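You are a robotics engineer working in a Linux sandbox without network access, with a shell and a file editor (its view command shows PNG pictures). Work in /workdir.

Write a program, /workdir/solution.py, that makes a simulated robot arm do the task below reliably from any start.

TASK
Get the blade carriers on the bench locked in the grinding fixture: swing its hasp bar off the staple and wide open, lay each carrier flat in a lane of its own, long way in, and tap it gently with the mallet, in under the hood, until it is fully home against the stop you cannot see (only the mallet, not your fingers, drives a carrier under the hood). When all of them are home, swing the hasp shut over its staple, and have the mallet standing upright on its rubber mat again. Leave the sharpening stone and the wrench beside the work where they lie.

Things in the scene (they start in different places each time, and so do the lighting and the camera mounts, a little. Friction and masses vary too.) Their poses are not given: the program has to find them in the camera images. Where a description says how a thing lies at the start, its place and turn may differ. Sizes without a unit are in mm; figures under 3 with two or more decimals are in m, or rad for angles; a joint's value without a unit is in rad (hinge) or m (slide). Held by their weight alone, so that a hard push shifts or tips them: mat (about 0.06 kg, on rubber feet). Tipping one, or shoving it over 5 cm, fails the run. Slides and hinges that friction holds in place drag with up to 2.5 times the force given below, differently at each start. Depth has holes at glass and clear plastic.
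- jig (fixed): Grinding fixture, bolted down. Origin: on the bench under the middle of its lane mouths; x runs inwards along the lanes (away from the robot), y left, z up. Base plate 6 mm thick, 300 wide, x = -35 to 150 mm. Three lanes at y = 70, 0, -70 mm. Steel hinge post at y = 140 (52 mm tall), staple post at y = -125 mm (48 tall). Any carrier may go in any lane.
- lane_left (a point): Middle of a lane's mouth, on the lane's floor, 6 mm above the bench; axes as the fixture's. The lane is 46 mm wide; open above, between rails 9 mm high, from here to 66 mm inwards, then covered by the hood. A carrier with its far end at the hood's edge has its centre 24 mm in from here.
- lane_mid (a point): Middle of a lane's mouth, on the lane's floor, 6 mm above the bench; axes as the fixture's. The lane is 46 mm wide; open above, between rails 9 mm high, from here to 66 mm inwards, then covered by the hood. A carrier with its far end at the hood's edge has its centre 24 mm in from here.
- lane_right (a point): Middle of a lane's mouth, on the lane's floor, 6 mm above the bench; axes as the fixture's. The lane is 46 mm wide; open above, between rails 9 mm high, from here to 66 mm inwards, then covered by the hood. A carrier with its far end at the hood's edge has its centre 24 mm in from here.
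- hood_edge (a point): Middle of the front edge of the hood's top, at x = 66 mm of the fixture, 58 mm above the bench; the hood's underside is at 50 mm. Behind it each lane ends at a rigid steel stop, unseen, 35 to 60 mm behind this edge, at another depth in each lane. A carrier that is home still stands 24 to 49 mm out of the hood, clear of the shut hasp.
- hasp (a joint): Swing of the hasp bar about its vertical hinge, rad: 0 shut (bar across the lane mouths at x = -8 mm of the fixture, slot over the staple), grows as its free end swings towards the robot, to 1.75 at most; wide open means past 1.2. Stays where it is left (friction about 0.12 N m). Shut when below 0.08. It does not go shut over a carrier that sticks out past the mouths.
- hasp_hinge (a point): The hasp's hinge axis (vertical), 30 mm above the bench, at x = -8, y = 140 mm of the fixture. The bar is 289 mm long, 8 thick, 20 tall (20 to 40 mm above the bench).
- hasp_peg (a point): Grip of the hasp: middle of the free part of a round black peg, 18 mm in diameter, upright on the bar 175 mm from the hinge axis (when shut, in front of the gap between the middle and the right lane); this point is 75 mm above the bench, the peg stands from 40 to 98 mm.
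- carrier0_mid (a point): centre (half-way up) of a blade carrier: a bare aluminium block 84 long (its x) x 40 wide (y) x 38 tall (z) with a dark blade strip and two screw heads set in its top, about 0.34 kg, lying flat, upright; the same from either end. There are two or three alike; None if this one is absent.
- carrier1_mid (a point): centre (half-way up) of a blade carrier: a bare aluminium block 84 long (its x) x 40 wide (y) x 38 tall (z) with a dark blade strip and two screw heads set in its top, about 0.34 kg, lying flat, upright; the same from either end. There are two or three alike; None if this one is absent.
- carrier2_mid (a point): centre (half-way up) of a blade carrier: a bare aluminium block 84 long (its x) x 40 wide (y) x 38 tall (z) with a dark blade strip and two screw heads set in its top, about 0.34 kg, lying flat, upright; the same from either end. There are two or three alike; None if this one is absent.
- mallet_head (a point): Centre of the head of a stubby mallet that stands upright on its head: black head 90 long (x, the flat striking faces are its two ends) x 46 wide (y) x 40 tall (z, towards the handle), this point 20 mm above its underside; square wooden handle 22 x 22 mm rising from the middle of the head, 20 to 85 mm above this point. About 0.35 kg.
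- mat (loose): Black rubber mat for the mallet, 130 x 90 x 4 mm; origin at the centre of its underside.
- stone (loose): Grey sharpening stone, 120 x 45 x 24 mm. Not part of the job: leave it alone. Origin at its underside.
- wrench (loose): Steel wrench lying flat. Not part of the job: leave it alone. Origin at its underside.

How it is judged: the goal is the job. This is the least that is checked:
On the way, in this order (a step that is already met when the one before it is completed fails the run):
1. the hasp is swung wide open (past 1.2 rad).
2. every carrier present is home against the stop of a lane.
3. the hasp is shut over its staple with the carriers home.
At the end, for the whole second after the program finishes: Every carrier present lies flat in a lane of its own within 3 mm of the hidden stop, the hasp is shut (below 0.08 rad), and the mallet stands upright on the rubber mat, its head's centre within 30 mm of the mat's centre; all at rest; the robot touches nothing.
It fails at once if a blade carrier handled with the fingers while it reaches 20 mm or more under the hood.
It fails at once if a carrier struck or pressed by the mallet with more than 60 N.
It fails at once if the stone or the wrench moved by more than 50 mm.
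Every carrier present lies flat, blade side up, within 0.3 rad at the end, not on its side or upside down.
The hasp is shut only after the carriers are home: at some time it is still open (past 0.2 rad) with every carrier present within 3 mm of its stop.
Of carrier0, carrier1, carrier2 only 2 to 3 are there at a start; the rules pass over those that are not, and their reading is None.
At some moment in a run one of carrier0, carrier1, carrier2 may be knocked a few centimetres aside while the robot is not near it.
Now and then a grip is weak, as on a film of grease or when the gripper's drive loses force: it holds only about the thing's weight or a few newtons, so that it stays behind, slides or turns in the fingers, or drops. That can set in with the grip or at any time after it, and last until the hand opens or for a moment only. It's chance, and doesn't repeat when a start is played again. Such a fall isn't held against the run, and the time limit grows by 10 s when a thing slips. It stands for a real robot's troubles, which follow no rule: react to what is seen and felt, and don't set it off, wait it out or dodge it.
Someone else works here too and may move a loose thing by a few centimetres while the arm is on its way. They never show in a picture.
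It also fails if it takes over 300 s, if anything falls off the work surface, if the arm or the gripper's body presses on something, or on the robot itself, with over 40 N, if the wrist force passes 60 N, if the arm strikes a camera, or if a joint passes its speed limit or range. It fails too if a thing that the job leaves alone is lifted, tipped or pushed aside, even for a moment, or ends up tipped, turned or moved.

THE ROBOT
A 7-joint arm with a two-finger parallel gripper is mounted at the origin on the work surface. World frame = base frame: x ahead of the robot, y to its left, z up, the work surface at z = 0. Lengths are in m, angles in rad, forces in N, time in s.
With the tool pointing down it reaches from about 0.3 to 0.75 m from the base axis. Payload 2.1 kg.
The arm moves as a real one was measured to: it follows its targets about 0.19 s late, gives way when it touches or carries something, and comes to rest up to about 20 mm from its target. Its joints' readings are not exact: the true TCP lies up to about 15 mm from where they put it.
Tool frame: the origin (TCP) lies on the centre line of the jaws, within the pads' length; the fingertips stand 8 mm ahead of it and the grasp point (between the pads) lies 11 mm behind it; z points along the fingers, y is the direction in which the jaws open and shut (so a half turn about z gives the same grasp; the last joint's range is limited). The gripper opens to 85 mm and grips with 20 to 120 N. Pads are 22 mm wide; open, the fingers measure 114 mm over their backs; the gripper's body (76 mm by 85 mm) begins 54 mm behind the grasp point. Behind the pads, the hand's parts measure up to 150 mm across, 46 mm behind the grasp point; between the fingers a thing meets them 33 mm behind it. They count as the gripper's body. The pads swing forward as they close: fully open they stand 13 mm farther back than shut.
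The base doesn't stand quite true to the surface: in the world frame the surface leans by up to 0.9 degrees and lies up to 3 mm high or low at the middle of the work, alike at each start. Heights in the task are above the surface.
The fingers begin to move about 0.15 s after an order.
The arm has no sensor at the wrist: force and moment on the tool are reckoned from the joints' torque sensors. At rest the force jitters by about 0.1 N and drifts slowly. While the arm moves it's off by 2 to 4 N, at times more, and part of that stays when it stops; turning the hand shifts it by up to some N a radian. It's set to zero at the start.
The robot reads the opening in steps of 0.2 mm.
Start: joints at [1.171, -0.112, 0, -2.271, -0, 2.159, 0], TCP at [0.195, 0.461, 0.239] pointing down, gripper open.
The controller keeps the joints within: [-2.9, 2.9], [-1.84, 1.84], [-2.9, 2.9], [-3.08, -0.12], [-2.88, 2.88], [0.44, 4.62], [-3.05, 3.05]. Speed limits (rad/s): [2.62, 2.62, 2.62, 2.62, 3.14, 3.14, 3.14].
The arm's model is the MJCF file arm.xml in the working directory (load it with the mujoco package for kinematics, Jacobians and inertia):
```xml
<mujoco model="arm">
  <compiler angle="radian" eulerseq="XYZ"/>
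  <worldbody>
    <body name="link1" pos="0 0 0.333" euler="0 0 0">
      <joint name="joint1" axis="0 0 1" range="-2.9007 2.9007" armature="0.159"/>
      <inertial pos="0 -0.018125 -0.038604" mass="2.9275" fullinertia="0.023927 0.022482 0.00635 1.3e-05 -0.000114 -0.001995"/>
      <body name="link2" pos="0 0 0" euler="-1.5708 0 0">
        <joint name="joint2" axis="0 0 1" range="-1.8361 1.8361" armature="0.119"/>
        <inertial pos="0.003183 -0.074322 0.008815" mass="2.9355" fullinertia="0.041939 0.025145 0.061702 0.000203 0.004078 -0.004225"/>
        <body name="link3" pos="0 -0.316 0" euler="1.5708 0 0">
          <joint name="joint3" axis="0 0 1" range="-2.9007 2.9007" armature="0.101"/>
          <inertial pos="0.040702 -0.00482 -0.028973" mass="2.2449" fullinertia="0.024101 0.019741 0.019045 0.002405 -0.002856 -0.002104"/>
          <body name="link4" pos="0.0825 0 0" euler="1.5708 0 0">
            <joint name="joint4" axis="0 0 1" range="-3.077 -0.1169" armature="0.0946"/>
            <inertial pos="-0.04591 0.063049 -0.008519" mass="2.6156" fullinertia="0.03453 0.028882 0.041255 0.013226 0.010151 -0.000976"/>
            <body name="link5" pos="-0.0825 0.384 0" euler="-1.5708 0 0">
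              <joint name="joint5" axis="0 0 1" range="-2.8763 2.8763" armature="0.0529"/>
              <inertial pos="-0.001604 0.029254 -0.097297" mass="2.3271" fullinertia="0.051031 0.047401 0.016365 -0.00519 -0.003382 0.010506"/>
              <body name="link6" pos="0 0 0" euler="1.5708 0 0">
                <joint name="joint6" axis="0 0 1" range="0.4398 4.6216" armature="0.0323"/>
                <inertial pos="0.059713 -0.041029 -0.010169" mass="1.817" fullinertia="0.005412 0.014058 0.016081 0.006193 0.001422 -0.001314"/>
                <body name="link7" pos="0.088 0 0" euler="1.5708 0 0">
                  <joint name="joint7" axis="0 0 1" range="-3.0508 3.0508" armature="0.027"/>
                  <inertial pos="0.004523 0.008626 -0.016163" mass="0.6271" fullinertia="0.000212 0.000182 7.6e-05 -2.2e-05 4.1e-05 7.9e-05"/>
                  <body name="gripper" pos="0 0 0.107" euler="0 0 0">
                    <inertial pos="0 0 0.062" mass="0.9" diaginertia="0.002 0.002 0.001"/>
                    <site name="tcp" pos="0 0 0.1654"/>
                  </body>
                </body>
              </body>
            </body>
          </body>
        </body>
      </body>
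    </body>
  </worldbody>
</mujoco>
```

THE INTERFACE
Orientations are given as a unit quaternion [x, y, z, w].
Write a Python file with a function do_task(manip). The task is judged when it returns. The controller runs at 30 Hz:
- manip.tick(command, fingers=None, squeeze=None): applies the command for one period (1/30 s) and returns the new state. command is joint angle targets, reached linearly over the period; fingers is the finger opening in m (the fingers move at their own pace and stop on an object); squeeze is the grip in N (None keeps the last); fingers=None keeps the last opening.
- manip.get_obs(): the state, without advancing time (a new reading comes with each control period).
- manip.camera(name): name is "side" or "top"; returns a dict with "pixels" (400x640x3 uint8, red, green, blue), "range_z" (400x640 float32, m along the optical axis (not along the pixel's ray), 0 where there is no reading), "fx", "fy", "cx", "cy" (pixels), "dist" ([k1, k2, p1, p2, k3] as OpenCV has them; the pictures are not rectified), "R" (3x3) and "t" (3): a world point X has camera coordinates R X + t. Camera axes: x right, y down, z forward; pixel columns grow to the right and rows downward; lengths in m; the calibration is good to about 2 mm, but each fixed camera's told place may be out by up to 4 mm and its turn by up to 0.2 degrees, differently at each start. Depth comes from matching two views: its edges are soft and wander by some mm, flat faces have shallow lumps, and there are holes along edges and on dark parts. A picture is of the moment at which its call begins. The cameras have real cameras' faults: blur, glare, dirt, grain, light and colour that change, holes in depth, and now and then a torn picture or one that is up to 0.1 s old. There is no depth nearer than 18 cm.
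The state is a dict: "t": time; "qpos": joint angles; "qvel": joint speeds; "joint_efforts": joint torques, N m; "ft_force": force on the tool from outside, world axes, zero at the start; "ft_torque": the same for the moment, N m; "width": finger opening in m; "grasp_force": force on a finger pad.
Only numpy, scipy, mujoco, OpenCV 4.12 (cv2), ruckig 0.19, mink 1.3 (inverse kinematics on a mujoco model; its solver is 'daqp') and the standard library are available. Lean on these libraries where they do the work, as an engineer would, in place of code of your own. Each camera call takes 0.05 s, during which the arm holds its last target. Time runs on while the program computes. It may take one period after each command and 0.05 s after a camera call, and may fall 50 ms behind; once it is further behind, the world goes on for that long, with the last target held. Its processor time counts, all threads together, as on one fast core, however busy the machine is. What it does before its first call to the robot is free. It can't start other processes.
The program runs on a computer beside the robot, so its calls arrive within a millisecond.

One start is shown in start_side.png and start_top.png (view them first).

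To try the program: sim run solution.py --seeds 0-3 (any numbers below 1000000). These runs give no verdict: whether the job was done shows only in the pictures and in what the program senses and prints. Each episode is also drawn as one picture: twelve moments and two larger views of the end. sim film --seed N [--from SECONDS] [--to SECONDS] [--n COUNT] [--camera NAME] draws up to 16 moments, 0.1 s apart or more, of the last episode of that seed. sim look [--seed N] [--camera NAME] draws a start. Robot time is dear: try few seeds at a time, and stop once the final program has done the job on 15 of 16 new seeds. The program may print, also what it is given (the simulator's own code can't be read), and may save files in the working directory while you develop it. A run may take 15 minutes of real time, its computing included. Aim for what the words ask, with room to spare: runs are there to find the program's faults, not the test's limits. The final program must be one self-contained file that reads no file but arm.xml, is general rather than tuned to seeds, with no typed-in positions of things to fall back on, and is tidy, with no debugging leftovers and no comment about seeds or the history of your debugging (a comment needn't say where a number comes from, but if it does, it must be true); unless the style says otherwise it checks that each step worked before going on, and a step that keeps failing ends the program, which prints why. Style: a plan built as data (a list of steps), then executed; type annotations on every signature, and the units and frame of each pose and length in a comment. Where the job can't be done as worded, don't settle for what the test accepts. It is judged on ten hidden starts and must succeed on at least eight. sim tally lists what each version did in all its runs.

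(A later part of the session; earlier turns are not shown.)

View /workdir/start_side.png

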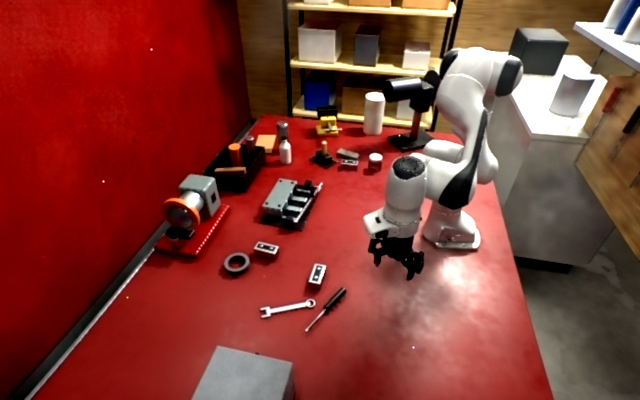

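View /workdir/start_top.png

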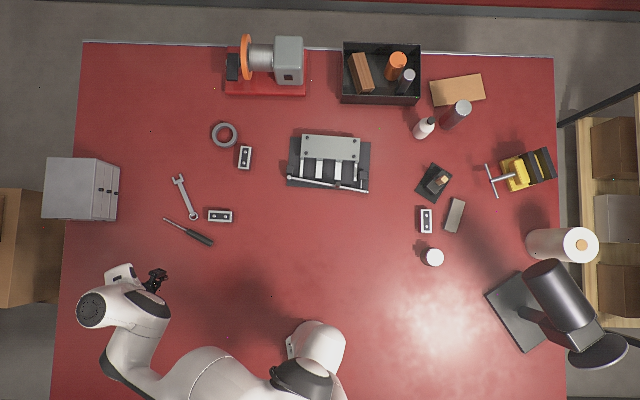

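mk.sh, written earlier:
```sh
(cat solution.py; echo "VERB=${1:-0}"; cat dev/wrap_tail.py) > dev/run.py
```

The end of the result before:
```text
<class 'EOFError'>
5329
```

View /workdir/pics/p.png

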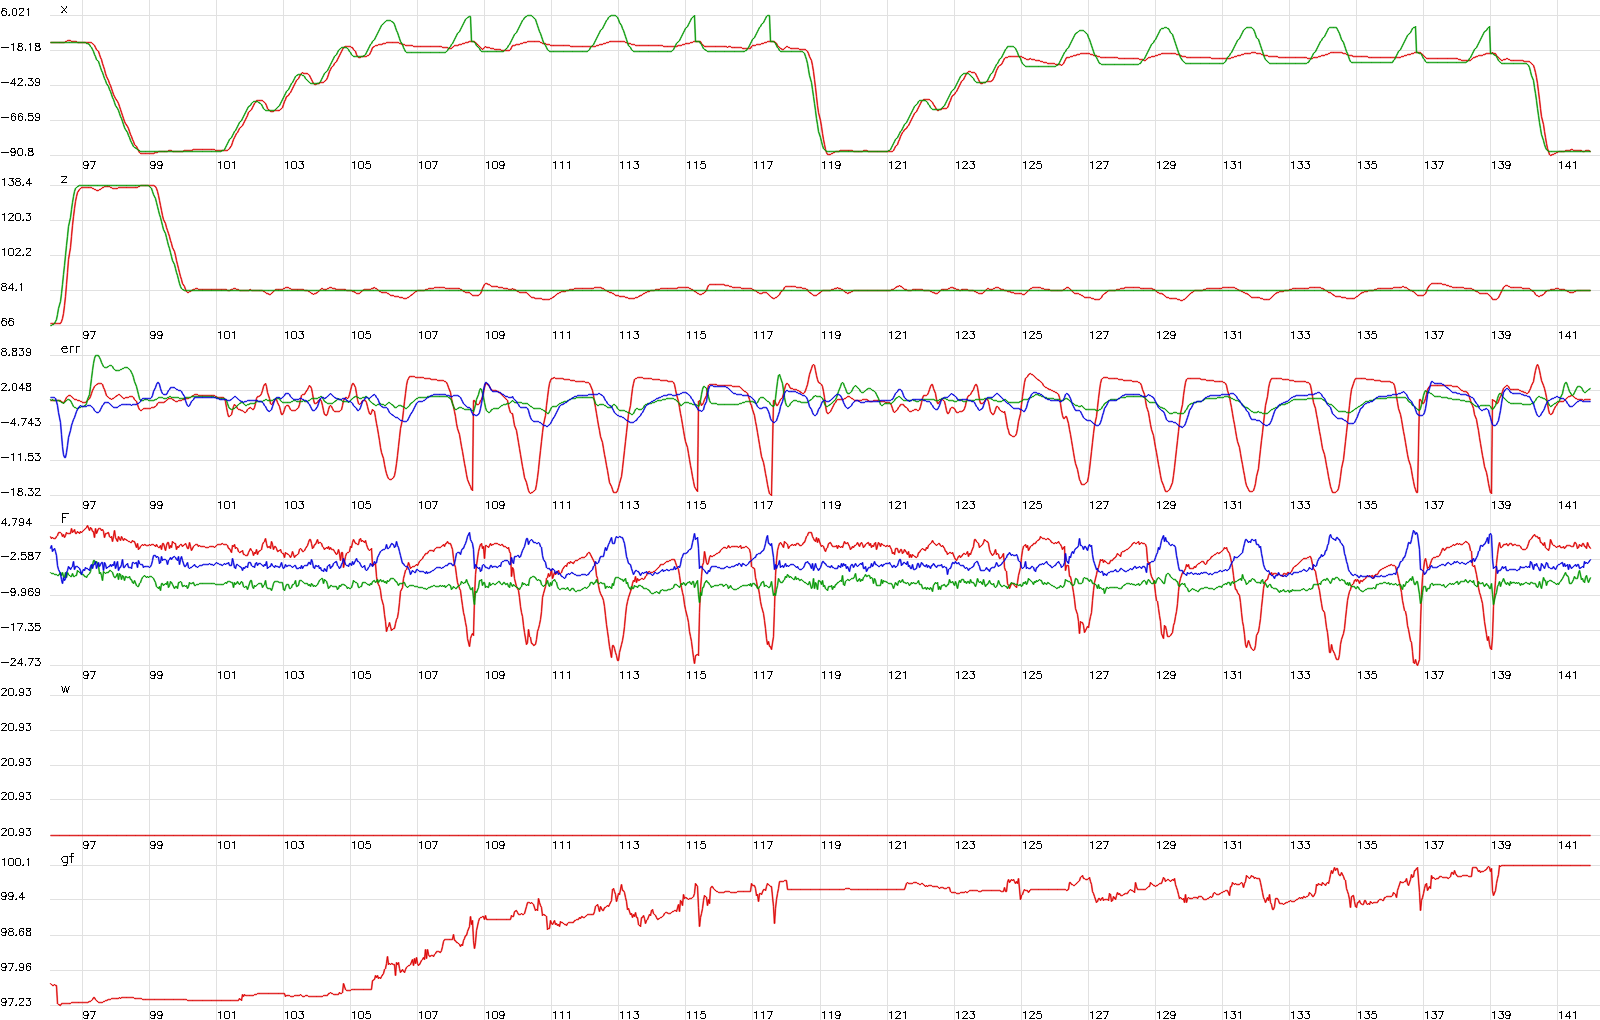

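```bash
cd /workdir; rm dev/p3.py; cat > dev/ed.py <<'E'
def edit(f,*pairs):
    s=open(f).read()
    for a,b in pairs:
        assert s.count(a)==1,(s.count(a),a)
        s=s.replace(a,b)
    open(f,'w').write(s)
E
PYTHONPATH=dev python - <<'E'
from ed import edit
edit('solution.py',
("TOUCH, BUMP, HOME_FORCE = 6.0, 14.0, 20.0  # N: a sought contact, an unsought one, a tap's limit","TOUCH, TAP, BUMP, JAM = 6.0, 12.0, 12.0, 20.0  # N that end a probe, a tap, a free move, a hasp swing"),
("0.12, HOME_FORCE)","0.12, JAM)"),("0.04, HOME_FORCE)","0.04, TAP)"),("aim = end + 0.018","aim = end + 0.020"),("reached - 0.007","reached - 0.009"),
("        arm.settle(0.002)\n        if reached","        arm.settle(0.003)\n        if reached"),
("""        points = [corners(shifted(self.fixture, x=0.01), (0.12, 0.24, CARRIER[2])),
                  placed(hasp_frame(self.fixture, self.hasp), [[0.1, 0, BAR_TOP], [0.22, 0, BAR_TOP]])]
""","""        lanes = grid(-0.05, 0.07, -0.12, 0.12, CARRIER[2], 0.06).reshape(-1, 3)  # m, fixture frame
        bar = grid(0.12, 0.24, -0.03, 0.03, BAR_TOP, 0.06).reshape(-1, 3)  # m, hasp frame
        points = [placed(self.fixture, lanes), placed(hasp_frame(self.fixture, self.hasp_felt), bar)]
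"""),
("        self.hasp = 0.0  # rad\n","        self.hasp = self.hasp_felt = 0.0  # rad: as last seen, and where the hand last let go\n"),
("job.hasp = hand_angle(arm.pose)","job.hasp_felt = hand_angle(arm.pose)"),
("""        beside = np.maximum(seen(image, points + [0, flank, 0]), seen(image, points - [0, flank, 0]))
""","""        beside = (seen(image, points + [0, flank, 0]) + seen(image, points - [0, flank, 0])) / 2
"""),
("    height = np.minimum(view.height, PEG_TOP)\n","    height = np.where(view.height < PEG_TOP + 0.03, view.height, 0.0)  # without the arm\n"),
("y = max(free, key","y = min(free, key"),
)
edit('dev/wrap_tail.py',
("n,r.shots)))","n,dict(r.shots[0],pixels=r.colour.astype(np.uint8),range_z=(np.nan_to_num((r.points@r.rotation.T+r.shift)[...,2])*1e4).astype(np.uint16) if n=='top' else None))))"),
("m.views,j","m.views[-42:],j"))
E
sh dev/mk.sh 0; time sim run dev/run.py --seeds 1-8
```

```text
seed 1: ran (154.58 s, 5.4 s of it while the program computed)
  peaks (forces smoothed over 0.04 s; joint_speed as a share of its limit): {'wrist_N': 21.76, 'joint_speed': 0.55}; upsets: ['carrier1 knocked at 44.2 s']
  printed:
      0.5 s: find the things
      1.8 s: touch off on the fixture
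     19.2 s: open the hasp
          [30.5] inspect hasp 1.435 {} home {} loose 3 mal-mat 10
     30.5 s: lay carrier 1 in a lane
          [38.5] pick_up [0.5452 0.2826 0.015  1.0201] 0.074 gave [-0.   0.2  0.5] w 0.0380 f 102
          [44.8] land 1.0
          [48.3] inspect hasp 1.435 {0: -29.4} home {} loose 2 mal-mat 10
     48.3 s: lay carrier 2 in a lane
          [56.7] pick_up [ 0.4106  0.4605  0.015  -0.5729] 0.074 gave [-0.  -0.2  0.3] w 0.0380 f 103
          [64.4] land 2.5
          [68.0] inspect hasp 1.435 {0: -29.4, 1: -29.5} home {} loose 1 mal-mat 10
     68.0 s: lay carrier 3 in a lane
          [76.1] pick_up [ 0.334  -0.2105  0.015   0.7014] 0.074 gave [ 0.4 -0.6  0.8] w 0.0380 f 103
          [83.2] land 1.8
          [86.8] inspect hasp 1.435 {0: -29.4, 1: -29.5, 2: -22.4} home {} loose 0 mal-mat 10
     86.8 s: take the mallet
          [95.0] pick_up [ 0.534  -0.2811  0.066  -1.8376] 0.07 gave [0.1 1.1 0.9] w 0.0209 f 98
     95.0 s: tap carrier 1 home
    106.9 s: tap carrier 2 home
    117.2 s: tap carrier 3 home
    127.6 s: stand the mallet on its mat
          [133.6] land 0.8
          [138.3] inspect hasp 1.435 {0: 30.2, 1: 22.6, 2: 38.2} home {0: 31.9, 1: 24.4, 2: 40.7} loose 0 mal-mat 2
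    138.3 s: shut the hasp
          [153.2] inspect hasp 0.005 {0: 30.2, 1: 22.6, 2: 38.2} home {0: 31.9, 1: 24.4, 2: 40.7} loose 0 mal-mat 2
    Done: 3 carriers are home, the hasp is shut and the mallet stands on its mat.
    /workdir/data/r_593197.pkl
seed 2: ran (157.62 s, 6.14 s of it while the program computed)
  peaks (forces smoothed over 0.04 s; joint_speed as a share of its limit): {'wrist_N': 16.98, 'joint_speed': 0.56}; upsets: ['carrier0 was moved 19 mm at 34.2 s', 'carrier2 knocked at 58.8 s']
  printed:
      0.5 s: find the things
      1.8 s: touch off on the fixture
     20.1 s: open the hasp
          [31.6] inspect hasp 1.440 {} home {} loose 3 mal-mat 15
     31.6 s: lay carrier 1 in a lane
             failed: it was moved while the hand was on its way
          [38.8] inspect hasp 1.440 {} home {} loose 3 mal-mat 15
     38.8 s: lay carrier 1 in a lane
          [45.8] pick_up [ 0.5971  0.3839  0.015  -0.0235] 0.074 gave [0.4 0.2 0.7] w 0.0380 f 103
          [52.7] land -0.5
          [56.3] inspect hasp 1.440 {0: -27.8} home {} loose 2 mal-mat 15
     56.3 s: lay carrier 2 in a lane
          [65.4] pick_up [ 0.5028 -0.2846  0.015   0.1696] 0.074 gave [-0.2  0.3  0.6] w 0.0380 f 102
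          [70.7] land -0.5
          [74.2] inspect hasp 1.440 {0: -27.8, 2: -28.0} home {} loose 1 mal-mat 15
     74.2 s: lay carrier 3 in a lane
          [82.0] pick_up [ 0.2985 -0.351   0.015  -0.1207] 0.074 gave [ 0.5 -0.2  1. ] w 0.0380 f 102
          [88.4] land 4.4
          [92.1] inspect hasp 1.440 {0: -27.8, 1: -26.6, 2: -28.0} home {} loose 0 mal-mat 15
     92.1 s: take the mallet
          [101.0] pick_up [0.4656 0.3454 0.066  1.7842] 0.07 gave [ 0.  -0.4  0.7] w 0.0209 f 98
    101.0 s: tap carrier 1 home
    112.8 s: tap carrier 2 home
    121.1 s: tap carrier 3 home
    130.7 s: stand the mallet on its mat
          [138.2] land 0.4
          [142.8] inspect hasp 1.440 {0: 29.9, 1: 21.9, 2: 38.0} home {0: 31.8, 1: 24.3, 2: 40.5} loose 0 mal-mat 2
    142.8 s: shut the hasp
          [156.2] inspect hasp 0.005 {0: 29.9, 1: 21.9, 2: 37.9} home {0: 31.8, 1: 24.3, 2: 40.5} loose 0 mal-mat 1
    Done: 3 carriers are home, the hasp is shut and the mallet stands on its mat.
    /workdir/data/r_494301.pkl
seed 3: ran (149.74 s, 5.33 s of it while the program computed)
  peaks (forces smoothed over 0.04 s; joint_speed as a share of its limit): {'wrist_N': 16.83, 'joint_speed': 0.54}; upsets: ['carrier0 was moved 25 mm at 21.9 s', 'carrier2 knocked at 39.9 s']
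  printed:
      0.5 s: find the things
      1.8 s: touch off on the fixture
     20.4 s: open the hasp
          [31.6] inspect hasp 1.435 {} home {} loose 3 mal-mat 6
     31.6 s: lay carrier 1 in a lane
          [39.0] pick_up [ 0.4667  0.2726  0.015  -0.1361] 0.074 gave [-0.4 -0.3  0.6] w 0.0380 f 103
          [45.4] land 6.8
          [48.5] land 7.0
          [51.8] land 6.9
             failed: the carrier does not go down between the rails
          [56.7] land 6.2
          [59.6] inspect hasp 1.435 {} home {} loose 2 mal-mat 6
     59.6 s: lay carrier 1 in a lane
          [67.3] pick_up [ 0.4669  0.2726  0.015  -0.1115] 0.074 gave [-0.4 -0.1  0.6] w 0.0380 f 103
          [74.0] land 1.1
          [77.5] inspect hasp 1.435 {0: -27.8} home {} loose 2 mal-mat 6
     77.5 s: lay carrier 2 in a lane
          [84.5] pick_up [ 0.5912  0.4249  0.015  -0.2759] 0.074 gave [0.4 1.2 1.6] w 0.0380 f 103
          [91.5] land -0.5
          [95.3] inspect hasp 1.435 {0: -27.8, 1: -25.9} home {} loose 1 mal-mat 6
     95.3 s: take the mallet
          [102.6] pick_up [ 0.5539 -0.3255  0.066  -1.4396] 0.07 gave [1.2 0.1 1. ] w 0.0209 f 97
    102.6 s: tap carrier 1 home
    115.2 s: tap carrier 2 home
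    123.5 s: stand the mallet on its mat
          [129.8] land 0.9
          [134.2] inspect hasp 1.435 {0: 30.1, 1: 21.5} home {0: 31.8, 1: 23.1} loose 1 mal-mat 2
    134.2 s: shut the hasp
          [148.3] inspect hasp 0.005 {0: 30.0, 1: 21.4} home {0: 31.8, 1: 23.1} loose 1 mal-mat 0
    Done: 2 carriers are home, the hasp is shut and the mallet stands on its mat.
    /workdir/data/r_601387.pkl
seed 4: ran (151.81 s, 5.42 s of it while the program computed)
  peaks (forces smoothed over 0.04 s; joint_speed as a share of its limit): {'wrist_N': 15.81, 'joint_speed': 0.54}
  printed:
      0.5 s: find the things
      1.8 s: touch off on the fixture
     20.5 s: open the hasp
          [32.5] inspect hasp 1.440 {} home {} loose 4 mal-mat 7
     32.5 s: lay carrier 1 in a lane
          [40.2] pick_up [0.3747 0.3914 0.015  0.7624] 0.054 gave [-0.   0.1  0.7] w 0.0380 f 103
          [46.8] land 1.1
          [50.4] inspect hasp 1.440 {0: -29.9} home {} loose 2 mal-mat 7
     50.4 s: lay carrier 2 in a lane
          [59.4] pick_up [ 0.5992 -0.2845  0.015   0.5412] 0.074 gave [ 0.2 -0.3  0.7] w 0.0382 f 103
          [65.3] land -0.3
          [68.8] inspect hasp 1.440 {0: -29.8, 2: -28.1} home {} loose 1 mal-mat 7
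     68.8 s: lay carrier 3 in a lane
          [76.7] pick_up [ 0.4687 -0.3446  0.015   0.5516] 0.074 gave [-0.2  0.6  0.4] w 0.0380 f 103
          [83.7] land -0.1
          [87.4] inspect hasp 1.440 {0: -29.7, 1: -25.8, 2: -28.1} home {} loose 1 mal-mat 7
     87.4 s: take the mallet
          [95.2] pick_up [0.605  0.2744 0.066  1.3684] 0.07 gave [ 0.5 -0.5  0.9] w 0.0209 f 98
     95.2 s: tap carrier 1 home
    107.1 s: tap carrier 2 home
    115.5 s: tap carrier 3 home
    125.1 s: stand the mallet on its mat
          [132.5] land 0.9
          [136.9] inspect hasp 1.440 {0: 30.8, 1: 22.8, 2: 38.9} home {0: 31.7, 1: 23.8, 2: 40.1} loose 1 mal-mat 1
    136.9 s: shut the hasp
          [150.4] inspect hasp 0.005 {0: 30.7, 1: 22.6, 2: 38.9} home {0: 31.7, 1: 23.8, 2: 40.1} loose 0 mal-mat 2
    Done: 3 carriers are home, the hasp is shut and the mallet stands on its mat.
    /workdir/data/r_531191.pkl
seed 5: ran (156.47 s, 5.32 s of it while the program computed)
  peaks (forces smoothed over 0.04 s; joint_speed as a share of its limit): {'wrist_N': 18.42, 'joint_speed': 0.53}; upsets: ['carrier2 knocked at 66.0 s']
  printed:
      0.5 s: find the things
      1.7 s: touch off on the fixture
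     20.8 s: open the hasp
          [32.0] inspect hasp 1.445 {} home {} loose 3 mal-mat 6
     32.0 s: lay carrier 1 in a lane
          [40.3] pick_up [0.522  0.4575 0.015  1.5072] 0.074 gave [ 0.2 -0.4  0.9] w 0.0380 f 103
          [46.3] land 0.9
          [50.0] inspect hasp 1.445 {0: -27.3} home {} loose 2 mal-mat 6
     50.0 s: lay carrier 2 in a lane
          [57.8] pick_up [0.6035 0.3792 0.015  0.5524] 0.074 gave [0.7 0.4 1. ] w 0.0380 f 103
          [64.0] land 0.4
          [67.8] inspect hasp 1.445 {0: -22.2, 1: -29.3} home {} loose 1 mal-mat 6
     67.8 s: lay carrier 3 in a lane
          [76.2] pick_up [ 0.5583 -0.301   0.015   0.6718] 0.074 gave [0.2 0.1 0.6] w 0.0380 f 103
          [82.5] land 0.4
          [86.0] inspect hasp 1.445 {0: -22.2, 1: -29.3, 2: -27.0} home {} loose 0 mal-mat 6
     86.0 s: take the mallet
          [93.7] pick_up [ 0.3997 -0.4067  0.066  -1.8077] 0.07 gave [0.7 0.8 1.1] w 0.0209 f 97
     93.7 s: tap carrier 1 home
    108.0 s: tap carrier 2 home
    118.3 s: tap carrier 3 home
    128.1 s: stand the mallet on its mat
          [135.5] land 1.1
          [140.3] inspect hasp 1.445 {0: 30.1, 1: 22.2, 2: 38.2} home {0: 32.9, 1: 24.9, 2: 40.8} loose 0 mal-mat 1
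    140.3 s: shut the hasp
          [155.1] inspect hasp -0.000 {0: 30.1, 1: 22.2, 2: 38.3} home {0: 32.9, 1: 24.9, 2: 40.8} loose 0 mal-mat 1
    Done: 3 carriers are home, the hasp is shut and the mallet stands on its mat.
    /workdir/data/r_626639.pkl
seed 6: ran (146.38 s, 5.5 s of it while the program computed)
  peaks (forces smoothed over 0.04 s; joint_speed as a share of its limit): {'wrist_N': 17.5, 'joint_speed': 0.53}; upsets: ['carrier0 knocked at 21.8 s']
  printed:
      0.5 s: find the things
      1.8 s: touch off on the fixture
     26.0 s: open the hasp
          [36.8] inspect hasp 1.430 {} home {} loose 2 mal-mat 2
     36.8 s: lay carrier 1 in a lane
          [44.0] pick_up [0.5881 0.4852 0.015  0.3359] 0.074 gave [1.2 0.7 1.9] w 0.0380 f 103
          [51.3] land -0.5
          [54.9] inspect hasp 1.430 {0: -27.8} home {} loose 1 mal-mat 2
     54.9 s: lay carrier 2 in a lane
          [63.9] pick_up [ 0.4981 -0.2853  0.015  -0.6031] 0.074 gave [-0.4  0.1  0.6] w 0.0380 f 101
             failed: it slipped out of the fingers
          [68.1] inspect hasp 1.430 {0: -27.7} home {} loose 2 mal-mat 2
     68.1 s: lay carrier 2 in a lane
          [75.9] pick_up [ 0.4992 -0.2854  0.015  -0.5761] 0.074 gave [-0.6  0.2  0.4] w 0.0380 f 102
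          [81.2] land 1.0
          [84.9] inspect hasp 1.430 {0: -27.8, 1: -29.0} home {} loose 0 mal-mat 2
     84.9 s: take the mallet
          [94.3] pick_up [0.3511 0.3862 0.066  2.3086] 0.07 gave [-0.2 -1.3  1.1] w 0.0211 f 97
     94.3 s: tap carrier 1 home
    107.7 s: tap carrier 2 home
    118.1 s: stand the mallet on its mat
          [125.9] land 1.2
          [130.8] inspect hasp 1.430 {0: 29.5, 1: 21.9} home {0: 31.9, 1: 23.8} loose 0 mal-mat 2
    130.8 s: shut the hasp
          [145.0] inspect hasp 0.015 {0: 29.6, 1: 22.0} home {0: 31.9, 1: 23.8} loose 0 mal-mat 1
    Done: 2 carriers are home, the hasp is shut and the mallet stands on its mat.
    /workdir/data/r_596883.pkl
seed 7: ran (152.49 s, 5.58 s of it while the program computed)
  peaks (forces smoothed over 0.04 s; joint_speed as a share of its limit): {'wrist_N': 17.51, 'joint_speed': 0.55}; upsets: ['carrier1 knocked at 33.3 s']
  printed:
      0.5 s: find the things
      1.7 s: touch off on the fixture
     20.6 s: open the hasp
          [31.8] inspect hasp 1.430 {} home {} loose 3 mal-mat 9
     31.8 s: lay carrier 1 in a lane
          [39.6] pick_up [0.5997 0.2639 0.015  0.7442] 0.074 gave [ 0.3 -0.1  0.7] w 0.0380 f 103
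          [45.5] land 0.2
          [49.1] inspect hasp 1.430 {0: -28.8} home {} loose 2 mal-mat 9
     49.1 s: lay carrier 2 in a lane
          [57.2] pick_up [ 0.468  -0.214   0.015   0.2399] 0.074 gave [ 1.  -0.5  1.6] w 0.0380 f 103
          [63.9] land 1.5
          [67.5] inspect hasp 1.430 {0: -28.9, 2: -27.7} home {} loose 1 mal-mat 9
     67.5 s: lay carrier 3 in a lane
          [75.8] pick_up [ 0.5148 -0.3204  0.015  -1.5528] 0.074 gave [-0.1 -0.4  0.5] w 0.0380 f 103
          [81.8] land 0.6
          [85.5] inspect hasp 1.430 {0: -28.9, 1: -28.9, 2: -27.7} home {} loose 0 mal-mat 9
     85.5 s: take the mallet
          [93.2] pick_up [0.4411 0.2679 0.066  1.834 ] 0.07 gave [ 0.3 -1.   1.6] w 0.0209 f 97
     93.2 s: tap carrier 1 home
    105.8 s: tap carrier 2 home
    116.0 s: tap carrier 3 home
    125.8 s: stand the mallet on its mat
          [133.1] land 1.8
          [137.6] inspect hasp 1.430 {0: 30.2, 1: 22.2, 2: 38.3} home {0: 32.4, 1: 23.9, 2: 39.8} loose 0 mal-mat 2
    137.6 s: shut the hasp
          [151.1] inspect hasp 0.005 {0: 30.2, 1: 22.2, 2: 38.3} home {0: 32.4, 1: 23.9, 2: 39.8} loose 0 mal-mat 2
    Done: 3 carriers are home, the hasp is shut and the mallet stands on its mat.
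    /workdir/data/r_594911.pkl
seed 8: ran (122.15 s, 4.83 s of it while the program computed)
  peaks (forces smoothed over 0.04 s; joint_speed as a share of its limit): {'wrist_N': 17.03, 'joint_speed': 0.56}; upsets: ['carrier1 knocked at 17.2 s', 'carrier0 was moved 16 mm at 31.5 s']
  printed:
      0.5 s: find the things
      1.8 s: touch off on the fixture
     19.8 s: open the hasp
          [30.7] inspect hasp 1.430 {} home {} loose 2 mal-mat 8
     30.7 s: lay carrier 1 in a lane
          [38.4] pick_up [0.3796 0.2991 0.015  2.0502] 0.074 gave [ 0.2 -0.7  1.2] w 0.0380 f 102
          [45.6] land 1.0
          [49.1] inspect hasp 1.430 {0: -26.4} home {} loose 1 mal-mat 8
     49.1 s: lay carrier 2 in a lane
          [57.9] pick_up [ 0.393  -0.2008  0.015   0.7931] 0.074 gave [ 0.  -0.1  0.7] w 0.0378 f 104
          [63.9] land 2.1
          [67.5] inspect hasp 1.430 {0: -26.4, 1: -25.3} home {} loose 0 mal-mat 8
     67.5 s: take the mallet
          [76.2] pick_up [0.5392 0.2589 0.066  1.3006] 0.07 gave [-0.1 -0.9  0.9] w 0.0211 f 98
     76.2 s: tap carrier 1 home
     88.2 s: tap carrier 2 home
     97.1 s: stand the mallet on its mat
          [102.5] land 0.9
          [106.9] inspect hasp 1.430 {0: 30.3, 1: 22.9} home {0: 31.8, 1: 23.9} loose 0 mal-mat 2
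    106.9 s: shut the hasp
          [120.8] inspect hasp -0.000 {0: 30.2, 1: 23.0} home {0: 31.8, 1: 23.9} loose 0 mal-mat 2
    Done: 2 carriers are home, the hasp is shut and the mallet stands on its mat.
    /workdir/data/r_541978.pkl
seed 1 drawn, picture: /workdir/pics/film_23_1.png
seed 2 drawn, picture: /workdir/pics/film_23_2.png
seed 3 drawn, picture: /workdir/pics/film_23_3.png
seed 4 drawn, picture: /workdir/pics/film_23_4.png
seed 5 drawn, picture: /workdir/pics/film_23_5.png
seed 6 drawn, picture: /workdir/pics/film_23_6.png
seed 7 drawn, picture: /workdir/pics/film_23_7.png
seed 8 drawn, picture: /workdir/pics/film_23_8.png
8 run

real	5m38.338s
user	0m0.035s
sys	0m0.000s
```

```bash
cd /workdir; cat > dev/ld.py <<'E'
import sys,pickle,numpy as np,cv2;sys.path.insert(0,'.')
import solution as S
np.set_printoptions(suppress=True,precision=3,linewidth=170)
def load(n):
    log,V,F,b=pickle.load(open(f'data/r_{n}.pkl','rb'));b=S.Bench(*b)
    return log,[(t,S.View([dict(s,range_z=s['range_z'].astype('f')/1e4)],b)) for t,c,s in V if c=='top'],F
def crop(v,P,n=70,k=6):
    return cv2.resize(cv2.getRectSubPix(v.colour,(n,n),tuple(v.project(np.array(P[:3])))),None,fx=k,fy=k,interpolation=2).clip(0,255).astype(np.uint8)[...,::-1]
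f0=S.fit_pattern;ms=[]
def f(*a,**k):
    r=f0(*a,**k);ms.append((r[0].round(3).tolist(),round(r[1],2)));return r
S.fit_pattern=f
E
cat > dev/t2.py <<'E'
from ld import *
ims=[]
for n in (601387,531191):
  log,V,F=load(n)
  for t,v in V[:3]:
    ms.clear();c=S.find_carriers(v);print(n,t,ms,len(S.search(v,v.grey,.038,(.082,.038),S.carrier_top,.45)))
  ims.append(crop(V[0][1],[.59,.38,.04]) if n==601387 else crop(V[1][1],S.find_carriers(V[1][1])[-1]))
log,V,F=load(626639)
for t,v in V:
  if 49<t<50.5 or 66<t<68.5: ims.append(crop(v,S.shifted(F,.03,0,.04),84,5))
cv2.imwrite('pics/m.png',np.hstack(ims))
E
python dev/t2.py; python dev/pl.py 626639 55 68
```

View /workdir/pics/m.png

View /workdir/pics/p.png

```text
601387 0.875 [([0.451, -0.181, 0.0, 1.941], 0.93), ([0.467, 0.273, 0.0, 3.006], 0.91)] 96
601387 31.1 [([0.438, -0.159, 0.0, 1.942], 0.93), ([0.61, 0.358, 0.0, 2.867], 0.85)] 103
601387 33.0667 [([0.438, -0.159, 0.0, 1.943], 0.93), ([0.467, 0.273, 0.0, 3.005], 0.91)] 104
531191 0.8583 [([0.375, 0.391, 0.0, 0.763], 0.93), ([0.469, -0.345, 0.0, 0.549], 0.91), ([0.599, -0.285, 0.0, 0.541], 0.89)] 90
531191 32.1417 [([0.469, -0.345, 0.0, 0.549], 0.91), ([0.599, -0.285, 0.0, 0.542], 0.9), ([0.862, -0.112, 0.0, 1.547], 0.72)] 88
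531191 34.4583 [([0.375, 0.391, 0.0, 0.762], 0.93), ([0.469, -0.345, 0.0, 0.551], 0.9), ([0.599, -0.285, 0.0, 0.54], 0.89)] 90
```

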